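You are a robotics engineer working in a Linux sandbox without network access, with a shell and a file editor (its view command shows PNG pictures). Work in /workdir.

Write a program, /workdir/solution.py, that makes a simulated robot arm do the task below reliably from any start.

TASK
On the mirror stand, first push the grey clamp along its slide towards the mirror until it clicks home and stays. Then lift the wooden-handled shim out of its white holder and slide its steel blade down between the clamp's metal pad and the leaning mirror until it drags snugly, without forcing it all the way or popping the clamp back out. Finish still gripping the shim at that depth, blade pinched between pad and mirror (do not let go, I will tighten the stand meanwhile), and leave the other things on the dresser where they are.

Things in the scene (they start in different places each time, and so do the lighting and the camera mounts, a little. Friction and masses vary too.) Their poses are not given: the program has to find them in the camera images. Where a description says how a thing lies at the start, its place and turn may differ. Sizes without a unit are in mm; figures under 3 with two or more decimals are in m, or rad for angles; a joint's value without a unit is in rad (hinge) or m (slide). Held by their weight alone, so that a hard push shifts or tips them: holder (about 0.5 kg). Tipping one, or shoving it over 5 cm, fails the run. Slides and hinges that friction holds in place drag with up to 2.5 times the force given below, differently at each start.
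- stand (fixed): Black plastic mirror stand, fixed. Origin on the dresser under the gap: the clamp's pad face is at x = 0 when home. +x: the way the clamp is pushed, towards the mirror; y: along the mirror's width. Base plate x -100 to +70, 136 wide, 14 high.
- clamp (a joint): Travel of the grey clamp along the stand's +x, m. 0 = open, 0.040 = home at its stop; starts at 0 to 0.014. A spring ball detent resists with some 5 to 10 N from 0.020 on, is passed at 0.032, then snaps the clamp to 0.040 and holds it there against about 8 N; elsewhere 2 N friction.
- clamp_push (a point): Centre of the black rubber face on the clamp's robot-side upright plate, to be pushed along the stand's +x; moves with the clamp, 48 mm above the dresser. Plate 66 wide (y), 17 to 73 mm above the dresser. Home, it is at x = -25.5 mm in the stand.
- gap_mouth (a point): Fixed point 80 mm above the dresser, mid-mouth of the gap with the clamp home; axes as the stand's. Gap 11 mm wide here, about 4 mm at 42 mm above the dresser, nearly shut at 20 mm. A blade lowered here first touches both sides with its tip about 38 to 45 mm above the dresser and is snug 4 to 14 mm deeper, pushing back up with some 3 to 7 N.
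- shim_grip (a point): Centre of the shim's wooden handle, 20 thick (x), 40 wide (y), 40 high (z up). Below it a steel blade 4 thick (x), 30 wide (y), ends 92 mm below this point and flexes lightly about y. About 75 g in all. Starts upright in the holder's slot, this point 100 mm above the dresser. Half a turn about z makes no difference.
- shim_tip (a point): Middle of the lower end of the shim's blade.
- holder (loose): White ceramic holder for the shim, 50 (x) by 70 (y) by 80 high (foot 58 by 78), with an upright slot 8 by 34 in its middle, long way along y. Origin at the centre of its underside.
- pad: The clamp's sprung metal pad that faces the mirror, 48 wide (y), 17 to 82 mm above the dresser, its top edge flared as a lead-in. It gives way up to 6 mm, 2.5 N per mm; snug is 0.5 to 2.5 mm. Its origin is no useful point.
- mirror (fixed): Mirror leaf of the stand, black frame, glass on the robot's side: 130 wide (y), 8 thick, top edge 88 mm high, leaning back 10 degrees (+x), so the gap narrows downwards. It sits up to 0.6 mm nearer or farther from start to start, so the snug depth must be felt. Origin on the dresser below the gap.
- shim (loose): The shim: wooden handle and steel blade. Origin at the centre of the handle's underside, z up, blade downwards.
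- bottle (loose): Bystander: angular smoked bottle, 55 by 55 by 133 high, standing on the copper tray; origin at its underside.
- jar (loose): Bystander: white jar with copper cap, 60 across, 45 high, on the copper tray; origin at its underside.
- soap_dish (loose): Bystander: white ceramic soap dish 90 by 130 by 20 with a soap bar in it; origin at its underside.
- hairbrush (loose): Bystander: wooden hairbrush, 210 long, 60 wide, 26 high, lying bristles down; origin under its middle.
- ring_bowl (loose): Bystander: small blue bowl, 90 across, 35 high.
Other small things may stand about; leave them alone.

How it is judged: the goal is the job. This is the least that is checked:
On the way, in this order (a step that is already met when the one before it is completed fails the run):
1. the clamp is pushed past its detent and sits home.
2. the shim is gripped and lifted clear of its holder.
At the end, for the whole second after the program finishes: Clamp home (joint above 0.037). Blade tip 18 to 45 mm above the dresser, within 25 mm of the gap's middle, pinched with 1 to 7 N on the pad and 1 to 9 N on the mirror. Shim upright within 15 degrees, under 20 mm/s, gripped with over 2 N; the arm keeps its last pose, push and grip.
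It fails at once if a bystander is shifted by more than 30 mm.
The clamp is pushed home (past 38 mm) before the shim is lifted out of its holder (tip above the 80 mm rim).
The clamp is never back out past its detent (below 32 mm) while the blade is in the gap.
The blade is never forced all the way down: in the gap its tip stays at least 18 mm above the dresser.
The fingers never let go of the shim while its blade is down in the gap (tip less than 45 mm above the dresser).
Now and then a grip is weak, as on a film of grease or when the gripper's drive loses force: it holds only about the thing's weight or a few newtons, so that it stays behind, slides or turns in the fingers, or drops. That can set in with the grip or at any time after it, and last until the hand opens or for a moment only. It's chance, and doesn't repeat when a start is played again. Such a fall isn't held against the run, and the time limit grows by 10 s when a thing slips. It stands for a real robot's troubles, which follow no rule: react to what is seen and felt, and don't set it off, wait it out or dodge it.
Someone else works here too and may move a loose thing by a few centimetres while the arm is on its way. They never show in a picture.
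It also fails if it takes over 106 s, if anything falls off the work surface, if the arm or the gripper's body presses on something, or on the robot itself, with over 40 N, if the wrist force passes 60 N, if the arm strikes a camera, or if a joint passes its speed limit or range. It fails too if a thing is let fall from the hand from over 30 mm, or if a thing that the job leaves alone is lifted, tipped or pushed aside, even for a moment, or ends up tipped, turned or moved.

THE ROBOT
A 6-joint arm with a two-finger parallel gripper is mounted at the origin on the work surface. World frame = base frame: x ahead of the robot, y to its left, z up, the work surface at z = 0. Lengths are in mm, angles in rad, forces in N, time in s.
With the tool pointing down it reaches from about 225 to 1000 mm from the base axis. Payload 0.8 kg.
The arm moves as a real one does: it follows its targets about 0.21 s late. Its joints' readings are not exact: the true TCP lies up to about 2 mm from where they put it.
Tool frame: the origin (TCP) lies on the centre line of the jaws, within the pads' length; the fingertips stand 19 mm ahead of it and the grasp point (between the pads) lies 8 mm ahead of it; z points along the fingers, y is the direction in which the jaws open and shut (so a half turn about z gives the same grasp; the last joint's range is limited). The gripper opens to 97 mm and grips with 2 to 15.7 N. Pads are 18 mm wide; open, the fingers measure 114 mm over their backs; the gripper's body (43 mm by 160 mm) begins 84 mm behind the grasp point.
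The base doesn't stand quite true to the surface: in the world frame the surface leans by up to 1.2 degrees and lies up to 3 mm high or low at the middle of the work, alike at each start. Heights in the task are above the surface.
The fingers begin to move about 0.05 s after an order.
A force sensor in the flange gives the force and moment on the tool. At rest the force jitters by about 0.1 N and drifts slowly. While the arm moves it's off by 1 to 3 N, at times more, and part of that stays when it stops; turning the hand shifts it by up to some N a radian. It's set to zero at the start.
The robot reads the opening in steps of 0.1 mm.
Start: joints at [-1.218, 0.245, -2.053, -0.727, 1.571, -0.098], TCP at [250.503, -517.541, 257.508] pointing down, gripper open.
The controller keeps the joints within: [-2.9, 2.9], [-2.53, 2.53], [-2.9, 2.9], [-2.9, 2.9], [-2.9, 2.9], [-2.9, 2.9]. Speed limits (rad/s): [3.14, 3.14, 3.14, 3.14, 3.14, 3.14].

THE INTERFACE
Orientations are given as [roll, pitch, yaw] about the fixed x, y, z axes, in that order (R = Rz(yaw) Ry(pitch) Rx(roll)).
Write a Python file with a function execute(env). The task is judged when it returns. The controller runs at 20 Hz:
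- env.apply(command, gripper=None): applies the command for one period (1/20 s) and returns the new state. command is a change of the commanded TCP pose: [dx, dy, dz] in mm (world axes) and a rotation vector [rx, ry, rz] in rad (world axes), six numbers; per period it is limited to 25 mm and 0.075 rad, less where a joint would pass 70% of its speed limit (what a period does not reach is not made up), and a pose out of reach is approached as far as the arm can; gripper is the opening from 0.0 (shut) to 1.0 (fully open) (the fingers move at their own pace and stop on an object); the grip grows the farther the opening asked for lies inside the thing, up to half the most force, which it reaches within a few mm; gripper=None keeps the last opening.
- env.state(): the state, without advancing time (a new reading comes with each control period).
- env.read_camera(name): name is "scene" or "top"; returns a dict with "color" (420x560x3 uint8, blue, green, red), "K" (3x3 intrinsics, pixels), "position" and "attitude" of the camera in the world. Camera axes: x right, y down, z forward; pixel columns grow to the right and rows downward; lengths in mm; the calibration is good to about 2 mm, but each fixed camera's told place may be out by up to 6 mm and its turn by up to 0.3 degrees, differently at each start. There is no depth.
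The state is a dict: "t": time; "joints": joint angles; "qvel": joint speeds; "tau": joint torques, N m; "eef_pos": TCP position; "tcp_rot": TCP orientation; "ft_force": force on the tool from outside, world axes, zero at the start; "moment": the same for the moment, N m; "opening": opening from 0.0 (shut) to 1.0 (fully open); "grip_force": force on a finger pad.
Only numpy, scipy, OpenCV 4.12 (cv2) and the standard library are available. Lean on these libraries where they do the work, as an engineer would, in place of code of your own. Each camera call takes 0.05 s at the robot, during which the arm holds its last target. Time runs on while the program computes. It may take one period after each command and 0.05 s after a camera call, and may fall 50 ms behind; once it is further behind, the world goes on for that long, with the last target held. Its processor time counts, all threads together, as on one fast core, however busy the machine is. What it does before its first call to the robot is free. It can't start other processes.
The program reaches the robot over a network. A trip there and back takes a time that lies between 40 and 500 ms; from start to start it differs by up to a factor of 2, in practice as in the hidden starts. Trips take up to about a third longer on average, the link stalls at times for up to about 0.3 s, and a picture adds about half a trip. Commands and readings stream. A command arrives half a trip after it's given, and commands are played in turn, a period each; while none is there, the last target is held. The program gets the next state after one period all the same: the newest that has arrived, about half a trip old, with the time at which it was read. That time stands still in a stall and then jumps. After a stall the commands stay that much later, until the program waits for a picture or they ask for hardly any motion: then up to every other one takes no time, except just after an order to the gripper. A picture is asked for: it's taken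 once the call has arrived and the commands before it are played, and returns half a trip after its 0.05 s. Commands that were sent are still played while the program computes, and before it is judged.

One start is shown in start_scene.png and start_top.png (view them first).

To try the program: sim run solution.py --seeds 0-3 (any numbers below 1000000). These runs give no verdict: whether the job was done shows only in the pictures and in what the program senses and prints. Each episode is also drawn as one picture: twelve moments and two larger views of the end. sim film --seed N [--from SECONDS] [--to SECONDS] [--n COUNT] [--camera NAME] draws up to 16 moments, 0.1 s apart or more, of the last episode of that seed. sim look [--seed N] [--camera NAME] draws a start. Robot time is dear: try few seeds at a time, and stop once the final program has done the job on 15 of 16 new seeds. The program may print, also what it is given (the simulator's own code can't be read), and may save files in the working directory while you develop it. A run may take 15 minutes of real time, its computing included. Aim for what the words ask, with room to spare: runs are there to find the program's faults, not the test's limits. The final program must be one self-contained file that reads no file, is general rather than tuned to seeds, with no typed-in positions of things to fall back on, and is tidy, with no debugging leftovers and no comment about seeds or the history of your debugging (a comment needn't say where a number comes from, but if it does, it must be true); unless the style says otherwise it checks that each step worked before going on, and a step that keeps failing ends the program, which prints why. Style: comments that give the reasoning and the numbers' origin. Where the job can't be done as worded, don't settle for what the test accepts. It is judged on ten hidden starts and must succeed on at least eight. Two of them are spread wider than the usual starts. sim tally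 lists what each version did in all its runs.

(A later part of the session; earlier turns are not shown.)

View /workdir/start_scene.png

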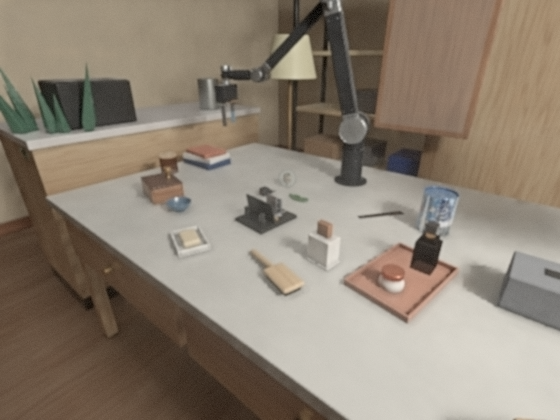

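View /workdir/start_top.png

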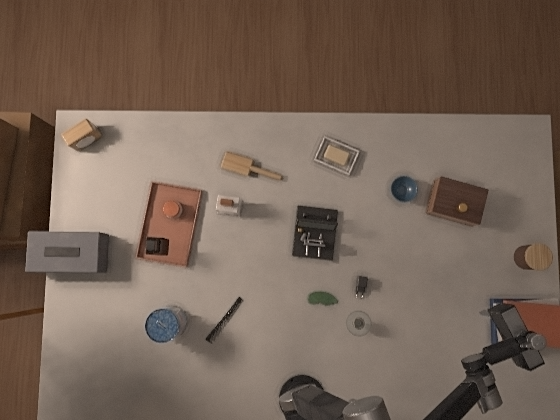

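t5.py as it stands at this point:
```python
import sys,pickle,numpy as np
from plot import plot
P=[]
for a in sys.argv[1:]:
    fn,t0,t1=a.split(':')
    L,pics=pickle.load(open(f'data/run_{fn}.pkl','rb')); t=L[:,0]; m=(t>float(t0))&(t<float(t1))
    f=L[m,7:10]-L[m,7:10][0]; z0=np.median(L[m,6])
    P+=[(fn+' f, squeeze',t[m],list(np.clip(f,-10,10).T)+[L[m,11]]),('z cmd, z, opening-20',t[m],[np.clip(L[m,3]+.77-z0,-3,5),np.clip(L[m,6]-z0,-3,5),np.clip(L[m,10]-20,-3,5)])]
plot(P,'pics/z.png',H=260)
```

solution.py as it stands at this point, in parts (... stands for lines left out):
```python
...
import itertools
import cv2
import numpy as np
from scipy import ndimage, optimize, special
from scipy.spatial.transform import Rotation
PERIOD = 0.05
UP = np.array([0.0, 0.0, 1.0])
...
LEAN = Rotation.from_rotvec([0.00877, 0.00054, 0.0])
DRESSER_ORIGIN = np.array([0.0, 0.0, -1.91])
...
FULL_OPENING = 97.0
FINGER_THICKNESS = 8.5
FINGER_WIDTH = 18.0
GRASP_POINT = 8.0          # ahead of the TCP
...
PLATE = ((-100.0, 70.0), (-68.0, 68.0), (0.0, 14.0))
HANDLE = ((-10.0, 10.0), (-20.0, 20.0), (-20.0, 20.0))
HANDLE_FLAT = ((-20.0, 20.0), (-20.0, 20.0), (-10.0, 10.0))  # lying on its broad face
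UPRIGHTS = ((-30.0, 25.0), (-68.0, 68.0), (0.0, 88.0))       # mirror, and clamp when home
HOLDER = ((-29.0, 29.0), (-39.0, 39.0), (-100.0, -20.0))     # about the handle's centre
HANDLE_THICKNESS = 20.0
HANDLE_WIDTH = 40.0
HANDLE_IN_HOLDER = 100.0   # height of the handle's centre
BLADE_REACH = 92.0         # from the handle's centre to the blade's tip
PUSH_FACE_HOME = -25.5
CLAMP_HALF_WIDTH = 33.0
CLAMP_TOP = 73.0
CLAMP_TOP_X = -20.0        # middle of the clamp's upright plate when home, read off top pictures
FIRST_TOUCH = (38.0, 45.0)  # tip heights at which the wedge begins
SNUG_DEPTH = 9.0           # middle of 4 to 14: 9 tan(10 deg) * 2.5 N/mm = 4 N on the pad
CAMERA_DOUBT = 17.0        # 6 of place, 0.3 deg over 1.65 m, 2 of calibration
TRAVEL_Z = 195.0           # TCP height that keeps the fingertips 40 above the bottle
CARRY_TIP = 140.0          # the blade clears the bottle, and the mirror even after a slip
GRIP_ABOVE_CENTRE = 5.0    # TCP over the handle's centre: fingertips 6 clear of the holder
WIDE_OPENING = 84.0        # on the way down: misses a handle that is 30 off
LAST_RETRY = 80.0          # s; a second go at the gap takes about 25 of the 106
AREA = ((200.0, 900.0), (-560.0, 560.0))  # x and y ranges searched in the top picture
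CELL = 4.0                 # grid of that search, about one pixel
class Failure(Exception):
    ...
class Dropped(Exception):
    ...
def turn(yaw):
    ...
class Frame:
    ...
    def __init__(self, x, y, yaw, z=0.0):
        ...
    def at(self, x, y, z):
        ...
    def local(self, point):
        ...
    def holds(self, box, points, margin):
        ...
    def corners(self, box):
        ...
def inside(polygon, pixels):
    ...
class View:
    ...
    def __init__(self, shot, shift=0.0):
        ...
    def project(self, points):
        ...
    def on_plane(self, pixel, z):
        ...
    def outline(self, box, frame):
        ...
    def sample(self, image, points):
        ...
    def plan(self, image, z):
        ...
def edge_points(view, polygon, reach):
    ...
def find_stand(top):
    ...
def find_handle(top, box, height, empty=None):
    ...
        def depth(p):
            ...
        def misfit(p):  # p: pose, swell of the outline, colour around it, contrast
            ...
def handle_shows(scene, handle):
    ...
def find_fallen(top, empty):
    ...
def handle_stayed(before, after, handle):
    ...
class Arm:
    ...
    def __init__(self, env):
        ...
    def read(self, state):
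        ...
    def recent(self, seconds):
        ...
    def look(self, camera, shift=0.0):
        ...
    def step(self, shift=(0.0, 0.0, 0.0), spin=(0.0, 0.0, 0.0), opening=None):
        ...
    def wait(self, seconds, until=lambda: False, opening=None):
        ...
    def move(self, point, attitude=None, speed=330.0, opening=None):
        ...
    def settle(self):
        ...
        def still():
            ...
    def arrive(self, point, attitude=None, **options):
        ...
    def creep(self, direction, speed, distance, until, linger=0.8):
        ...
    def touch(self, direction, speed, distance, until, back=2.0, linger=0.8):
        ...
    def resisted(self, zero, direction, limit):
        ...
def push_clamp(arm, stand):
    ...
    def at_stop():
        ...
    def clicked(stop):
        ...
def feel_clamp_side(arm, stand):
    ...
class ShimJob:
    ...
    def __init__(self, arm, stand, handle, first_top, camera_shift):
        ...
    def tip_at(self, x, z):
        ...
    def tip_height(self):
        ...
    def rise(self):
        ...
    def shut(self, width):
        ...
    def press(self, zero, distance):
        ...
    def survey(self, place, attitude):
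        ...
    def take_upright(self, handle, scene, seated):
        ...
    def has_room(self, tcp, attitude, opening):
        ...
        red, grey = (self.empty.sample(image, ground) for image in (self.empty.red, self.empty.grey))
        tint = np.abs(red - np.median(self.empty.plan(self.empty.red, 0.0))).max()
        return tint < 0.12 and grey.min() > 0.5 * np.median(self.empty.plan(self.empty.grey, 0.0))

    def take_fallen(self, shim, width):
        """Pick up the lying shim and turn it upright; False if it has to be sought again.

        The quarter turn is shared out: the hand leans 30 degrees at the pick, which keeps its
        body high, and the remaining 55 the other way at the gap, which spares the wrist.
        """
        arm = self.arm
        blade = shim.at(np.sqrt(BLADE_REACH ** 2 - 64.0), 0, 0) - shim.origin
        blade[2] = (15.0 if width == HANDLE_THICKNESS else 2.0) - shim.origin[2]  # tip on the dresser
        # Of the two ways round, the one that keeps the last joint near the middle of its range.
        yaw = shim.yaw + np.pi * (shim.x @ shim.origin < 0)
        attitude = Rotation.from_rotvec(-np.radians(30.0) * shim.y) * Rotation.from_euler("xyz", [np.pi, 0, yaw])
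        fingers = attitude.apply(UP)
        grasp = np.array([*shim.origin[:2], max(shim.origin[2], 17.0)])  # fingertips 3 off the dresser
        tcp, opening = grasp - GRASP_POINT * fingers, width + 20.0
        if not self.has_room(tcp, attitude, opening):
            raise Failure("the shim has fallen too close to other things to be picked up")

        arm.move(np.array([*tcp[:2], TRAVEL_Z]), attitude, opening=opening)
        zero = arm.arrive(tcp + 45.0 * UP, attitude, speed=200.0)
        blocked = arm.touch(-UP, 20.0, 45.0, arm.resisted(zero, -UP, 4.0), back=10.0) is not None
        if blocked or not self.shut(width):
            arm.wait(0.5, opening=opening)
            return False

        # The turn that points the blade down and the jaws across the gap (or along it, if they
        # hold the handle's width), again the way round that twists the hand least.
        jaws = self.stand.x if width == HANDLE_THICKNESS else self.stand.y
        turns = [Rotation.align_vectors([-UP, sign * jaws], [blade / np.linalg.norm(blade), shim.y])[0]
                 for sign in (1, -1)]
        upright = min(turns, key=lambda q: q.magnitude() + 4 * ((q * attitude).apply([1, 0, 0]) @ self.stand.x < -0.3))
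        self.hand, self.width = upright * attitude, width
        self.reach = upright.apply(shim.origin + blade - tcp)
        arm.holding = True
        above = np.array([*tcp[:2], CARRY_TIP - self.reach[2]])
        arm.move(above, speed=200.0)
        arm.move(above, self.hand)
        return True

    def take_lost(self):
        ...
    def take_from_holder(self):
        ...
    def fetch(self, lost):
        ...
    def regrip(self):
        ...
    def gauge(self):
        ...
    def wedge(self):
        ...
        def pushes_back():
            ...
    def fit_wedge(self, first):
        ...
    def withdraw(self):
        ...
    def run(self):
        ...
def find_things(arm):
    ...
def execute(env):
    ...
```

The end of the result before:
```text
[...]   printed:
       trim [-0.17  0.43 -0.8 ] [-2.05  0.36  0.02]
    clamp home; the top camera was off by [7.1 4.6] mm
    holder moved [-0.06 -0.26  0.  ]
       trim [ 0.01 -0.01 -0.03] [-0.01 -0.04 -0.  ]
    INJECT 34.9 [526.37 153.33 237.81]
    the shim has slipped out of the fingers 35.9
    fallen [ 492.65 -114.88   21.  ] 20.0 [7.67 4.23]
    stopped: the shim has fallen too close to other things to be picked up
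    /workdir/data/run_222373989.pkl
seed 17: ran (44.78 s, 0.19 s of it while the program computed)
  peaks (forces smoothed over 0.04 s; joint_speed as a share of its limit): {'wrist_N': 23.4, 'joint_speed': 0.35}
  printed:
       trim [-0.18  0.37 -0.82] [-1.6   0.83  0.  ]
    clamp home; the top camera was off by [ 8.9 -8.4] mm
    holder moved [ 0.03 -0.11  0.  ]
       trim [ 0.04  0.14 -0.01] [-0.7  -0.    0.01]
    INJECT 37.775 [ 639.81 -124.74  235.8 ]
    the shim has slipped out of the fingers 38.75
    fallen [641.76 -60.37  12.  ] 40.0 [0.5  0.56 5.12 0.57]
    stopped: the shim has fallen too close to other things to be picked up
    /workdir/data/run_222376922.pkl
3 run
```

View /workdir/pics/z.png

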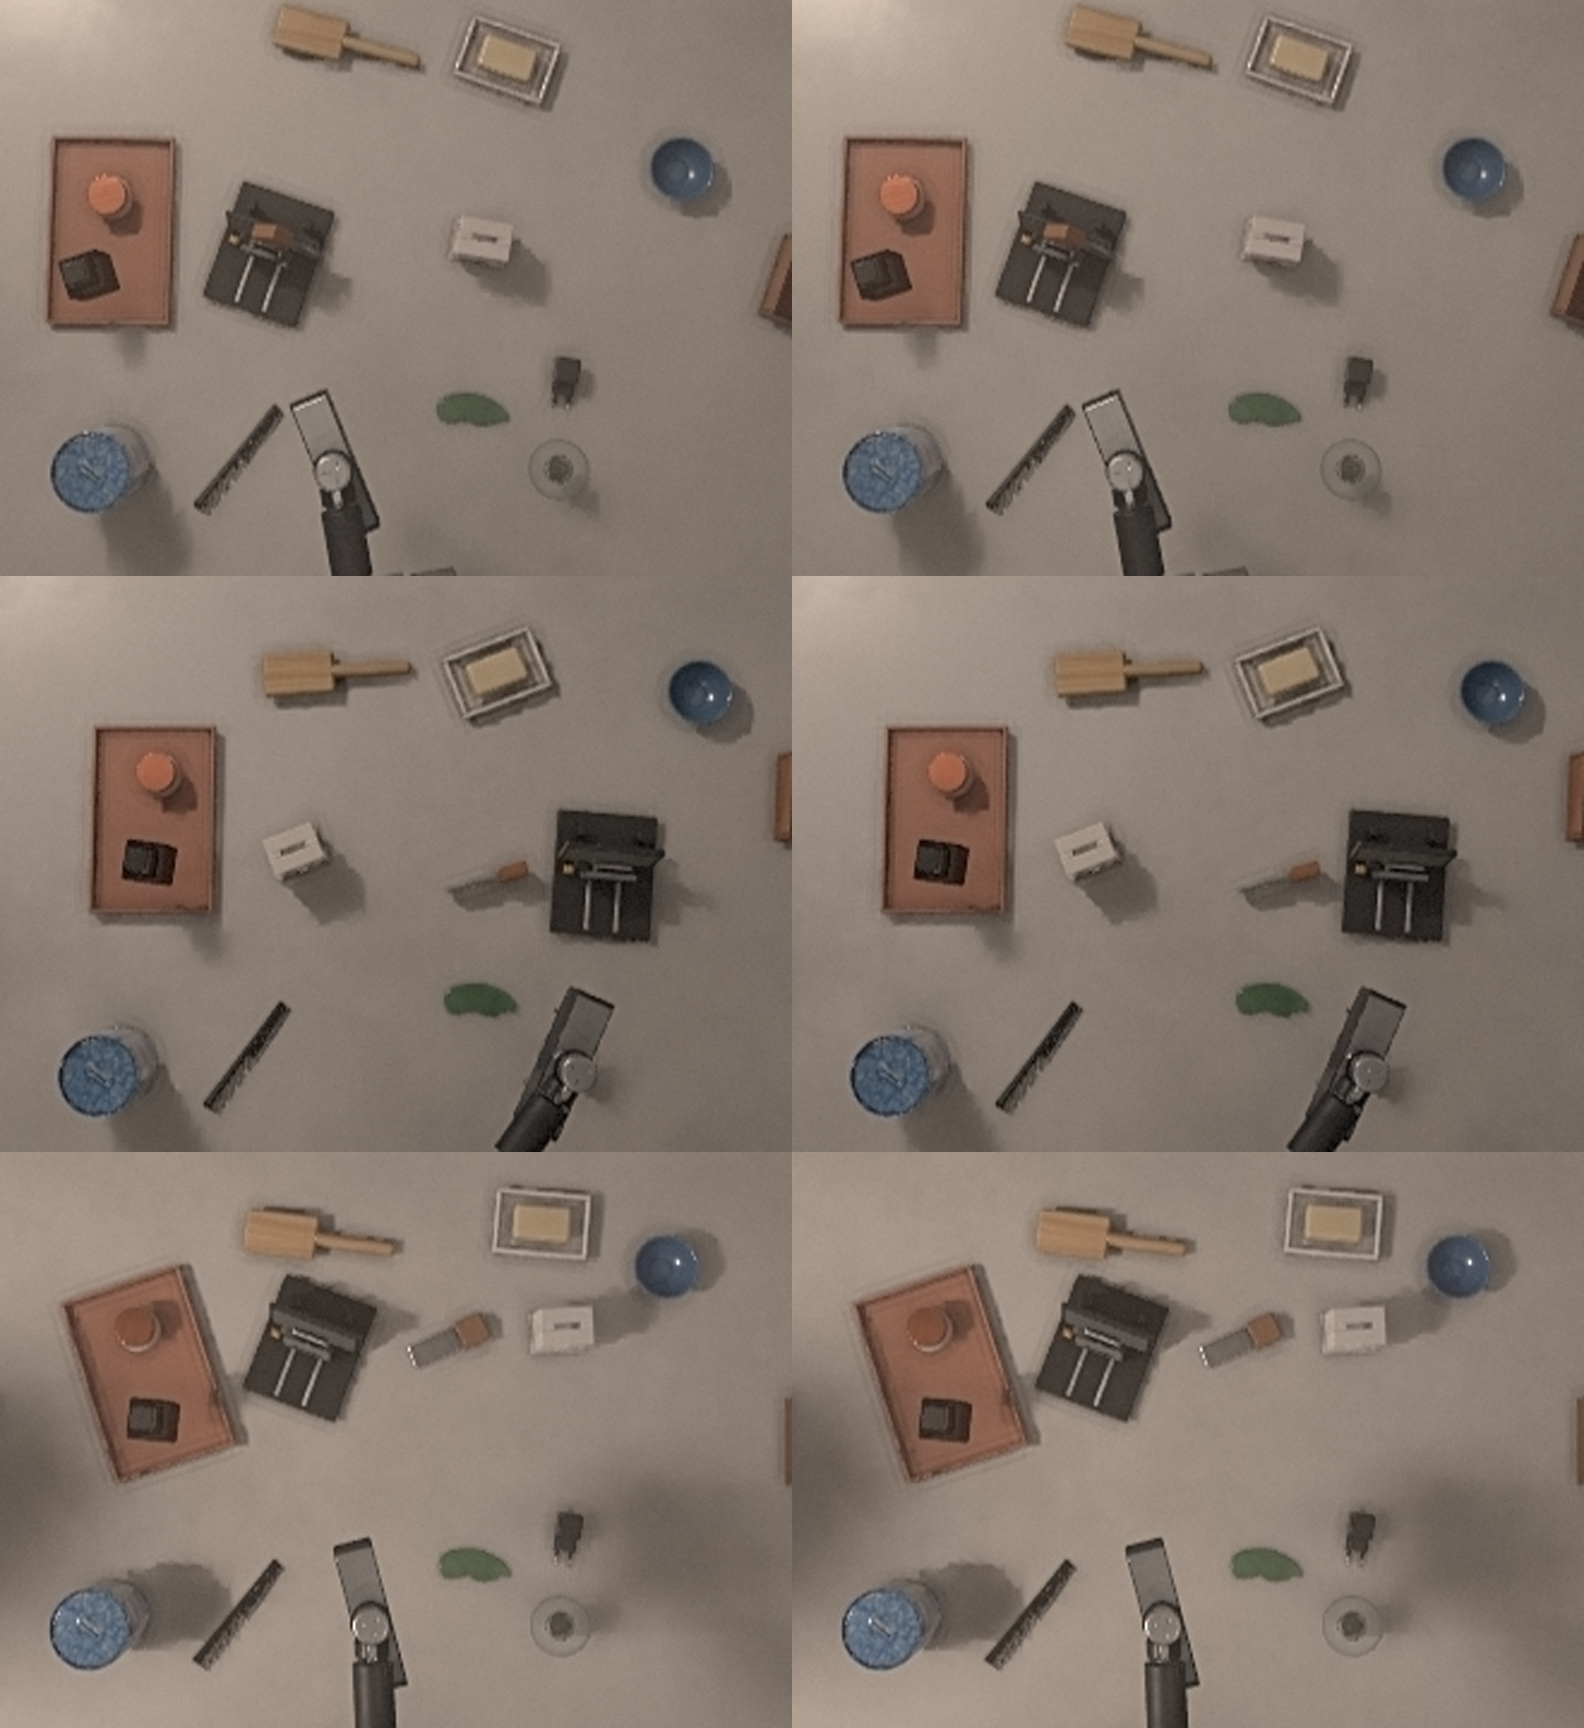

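```bash
cd /workdir; python3 - <<'E'
s=open('solution.py').read()
def between(a,b,new):
    global s
    i=s.index(a); j=s.index(b,i) if b else len(s); s=s[:i]+new+s[j:]
between("        The quarter turn is shared","        arm.move(np.array([*tcp[:2], TRAVEL_Z]), attitude",'''        The quarter turn is shared out: the hand leans up to 30 degrees at the pick, as far as
        there is room for its body, and the rest the other way at the gap.
        """
        arm = self.arm
        on_edge = width == HANDLE_THICKNESS
        sag = shim.origin[2] - (15.0 if on_edge else 2.0)  # the blade's tip lies on the dresser
        blade = shim.axes @ [np.sqrt(BLADE_REACH ** 2 - sag ** 2), 0.0, -sag]
        # Of the two ways round, the one that keeps the last joint near the middle of its range.
        plumb = Rotation.from_euler("xyz", [np.pi, 0.0, shim.yaw + np.pi * (shim.x @ shim.origin < 0)])
        grasp, opening = shim.at(0, 0, 5.0), width + 20.0  # fingertips 3 or more off the dresser
        for lean in np.radians([30.0, 20.0, 10.0]):
            attitude = Rotation.from_rotvec(-lean * shim.y) * plumb
            tcp = grasp - attitude.apply([0.0, 0.0, GRASP_POINT])
            if self.has_room(tcp, attitude, opening):
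                break
        else:
            raise Failure("the shim has fallen too close to other things to be picked up")
        print("lean", lean)

''')
s=s.replace("jaws = self.stand.x if width == HANDLE_THICKNESS else self.stand.y","jaws = self.stand.x if on_edge else self.stand.y").replace("[blade / np.linalg.norm(blade), shim.y]","[blade / BLADE_REACH, shim.y]")
open('solution.py','w').write(s)
E
sim run dev.py --seeds 16-18 | tee out.txt
```

```text
seed 16: ran (74.83 s, 0.16 s of it while the program computed)
  peaks (forces smoothed over 0.04 s; joint_speed as a share of its limit): {'wrist_N': 24.84, 'joint_speed': 0.38}
  printed:
       trim [-0.17  0.43 -0.8 ] [-2.05  0.36  0.02]
    clamp home; the top camera was off by [7.1 4.6] mm
    holder moved [-0.06 -0.26  0.  ]
       trim [ 0.01 -0.01 -0.03] [-0.01 -0.04 -0.  ]
    INJECT 34.9 [526.37 153.33 237.81]
    the shim has slipped out of the fingers 35.9
    fallen [ 492.65 -114.88   21.  ] 20.0 [7.67 4.23]
    lean 0.3490658503988659
       trim [-0.02  0.    0.01] [ 0.06 -0.22  0.75]
       trim [ 0.03  0.   -0.03] [-0.06 -0.88 -0.4 ]
    gauge False True 0.9801978978246069 7.8349801898002625 58.25
       trim [ 0.02 -0.01  0.1 ] [0.13 0.38 0.04]
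    wedge True 39.0 0.5190821962919971 0.08714180987909037 32.63482393682905 [ 0.19 -0.37  3.08] 70.6917
    blade tip 29.8 mm above the dresser, 9.2 mm into the wedge, pushing back with 4.1 N; grip 7.8 N (np.float64(39.0), np.float64(0.5209099618235624), np.float64(3.7098974298975556))
    done: the shim is snug and held
    /workdir/data/run_222458390.pkl
seed 17: ran (88.32 s, 0.23 s of it while the program computed)
  peaks (forces smoothed over 0.04 s; joint_speed as a share of its limit): {'wrist_N': 22.82, 'joint_speed': 0.4}
  printed:
       trim [-0.18  0.37 -0.83] [-1.59  0.82  0.01]
    clamp home; the top camera was off by [ 8.9 -8.4] mm
    holder moved [-0.07 -0.24  0.  ]
       trim [0.05 0.15 0.  ] [-0.7   0.02 -0.  ]
    INJECT 37.8583 [ 638.97 -116.78  235.8 ]
    the shim has slipped out of the fingers 38.9417
    fallen [633.46 -19.19  12.  ] 40.0 [0.48 0.51 4.74 0.52]
    lean 0.5235987755982988
       trim [-0.01  0.95 -0.02] [ 0.45 -0.19 -1.58]
       trim [-0.01 -1.04  0.02] [-1.42  0.47 -0.02]
    gauge True True 7.841251940390163 7.8480856865644455 65.8333
       trim [ 0.04 -0.03  0.03] [-0.    0.07  0.04]
    early contact 73.14142809938225
    the shim slid in the fingers on its way in
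       trim [-0.06  0.04 -0.02] [ 0.   -0.04 -0.04]
    gauge False False -4.256887239979906 7.847669273614883 85.5917
    the shim has slid in the fingers: gripping it afresh
    stopped: the grip on the handle's edges is weak, and the shim would topple if let go
    /workdir/data/run_222472798.pkl
seed 18: ran (45.19 s, 0.37 s of it while the program computed)
  peaks (forces smoothed over 0.04 s; joint_speed as a share of its limit): {'wrist_N': 33.38, 'joint_speed': 0.32}
  printed:
       trim [-0.18  0.39 -0.8 ] [-1.74  0.68  0.  ]
    clamp home; the top camera was off by [ 1.5 -7. ] mm
    holder moved [-0.38  0.13  0.  ]
       trim [ 0.02  0.03 -0.01] [-0.15 -0.07  0.02]
    INJECT 34.7 [513.76 227.96 237.88]
    the shim has slipped out of the fingers 35.6917
    stopped: the shim could not be found and gripped
    /workdir/data/run_222439737.pkl
seed 16 drawn, picture: /workdir/pics/film_40_16.png
seed 17 drawn, picture: /workdir/pics/film_40_17.png
seed 18 drawn, picture: /workdir/pics/film_40_18.png
3 run
```

View /workdir/pics/film_40_17.png

View /workdir/pics/film_40_16.png

View /workdir/pics/film_40_18.png

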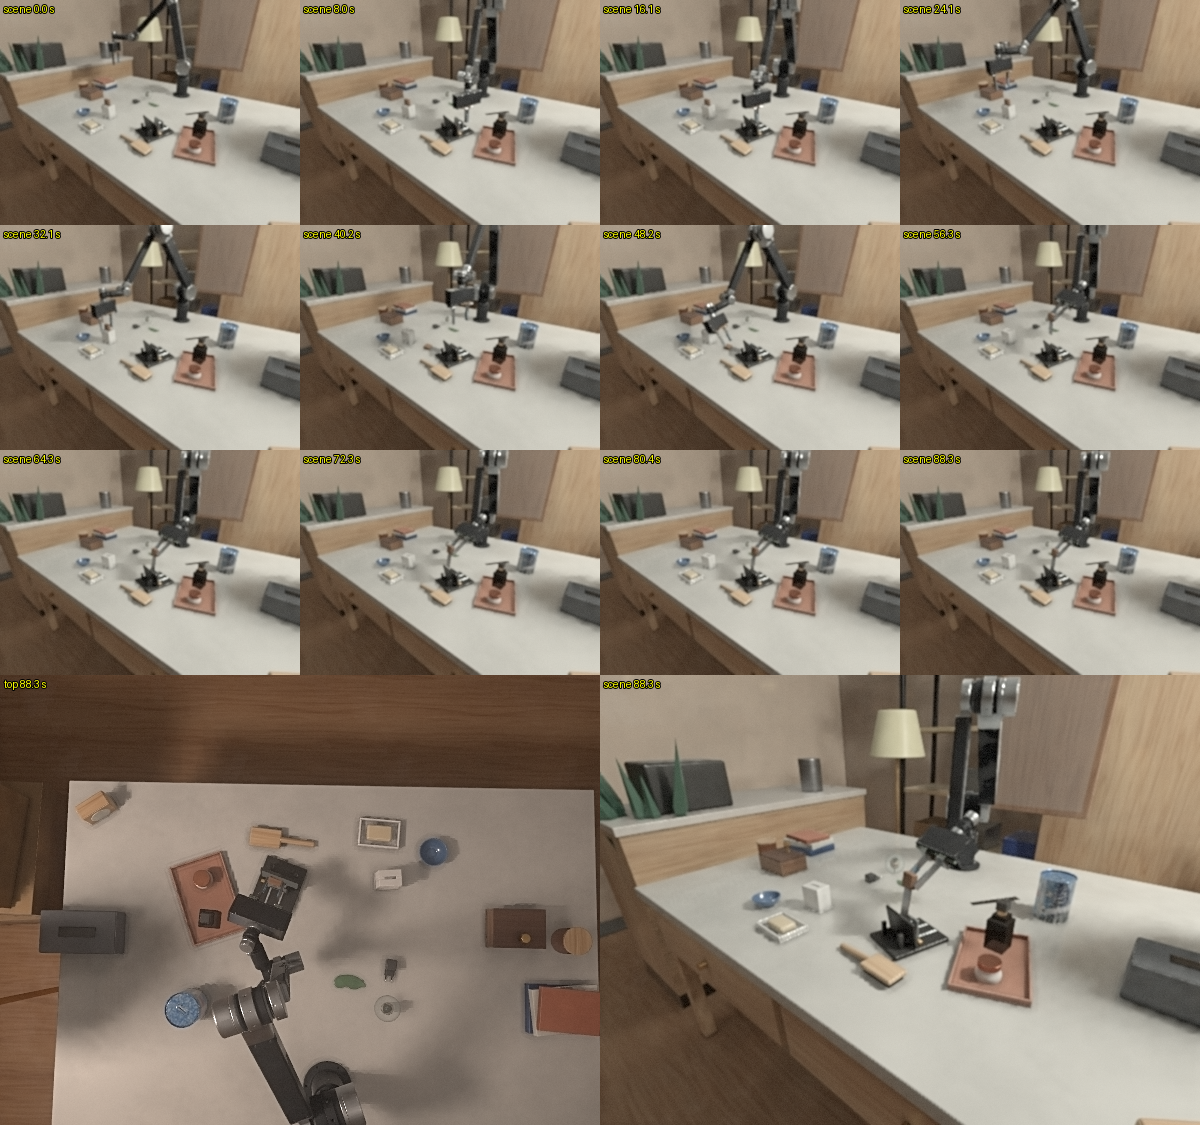

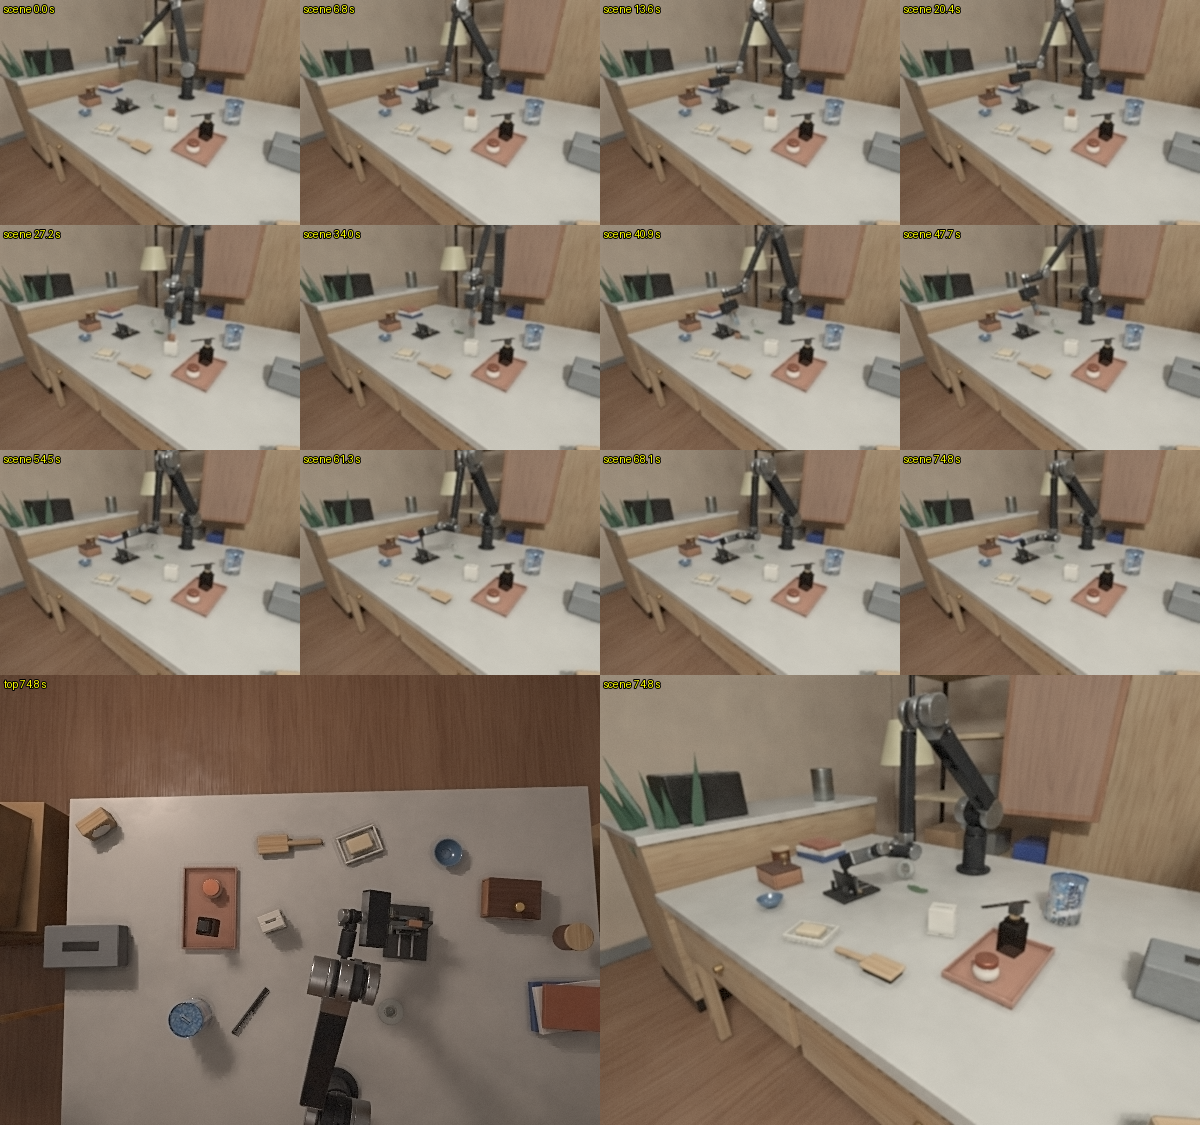

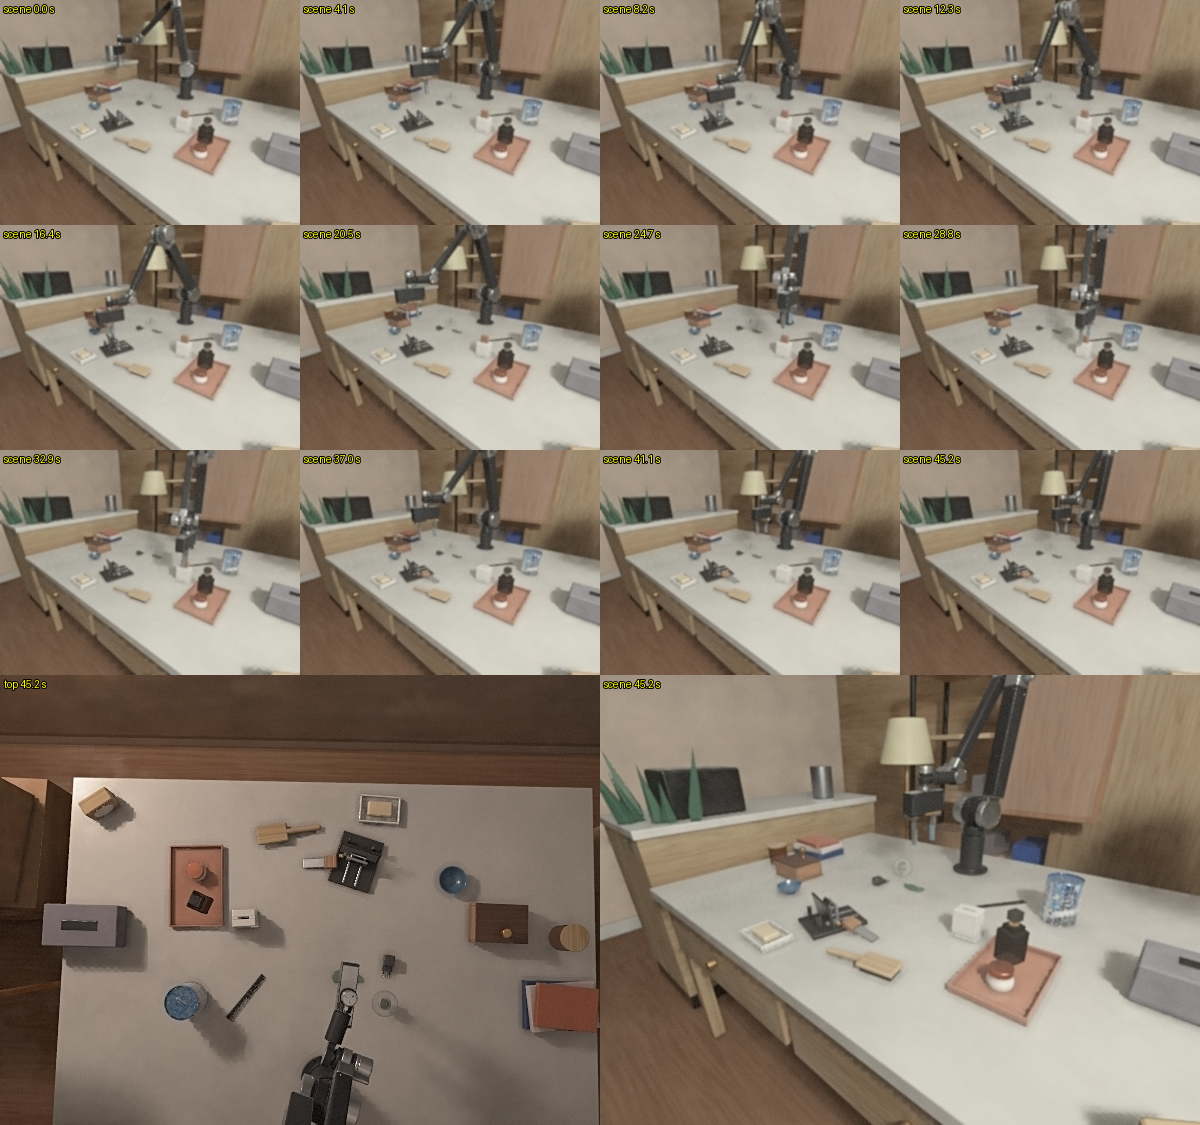

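```bash
cd /workdir; sim film --seed 17 --from 46 --to 76 --n 16 --camera scene; python3 t5.py 222472798:46:87
```

View /workdir/pics/z.png

```text
picture: /workdir/pics/part_0_17.png
```

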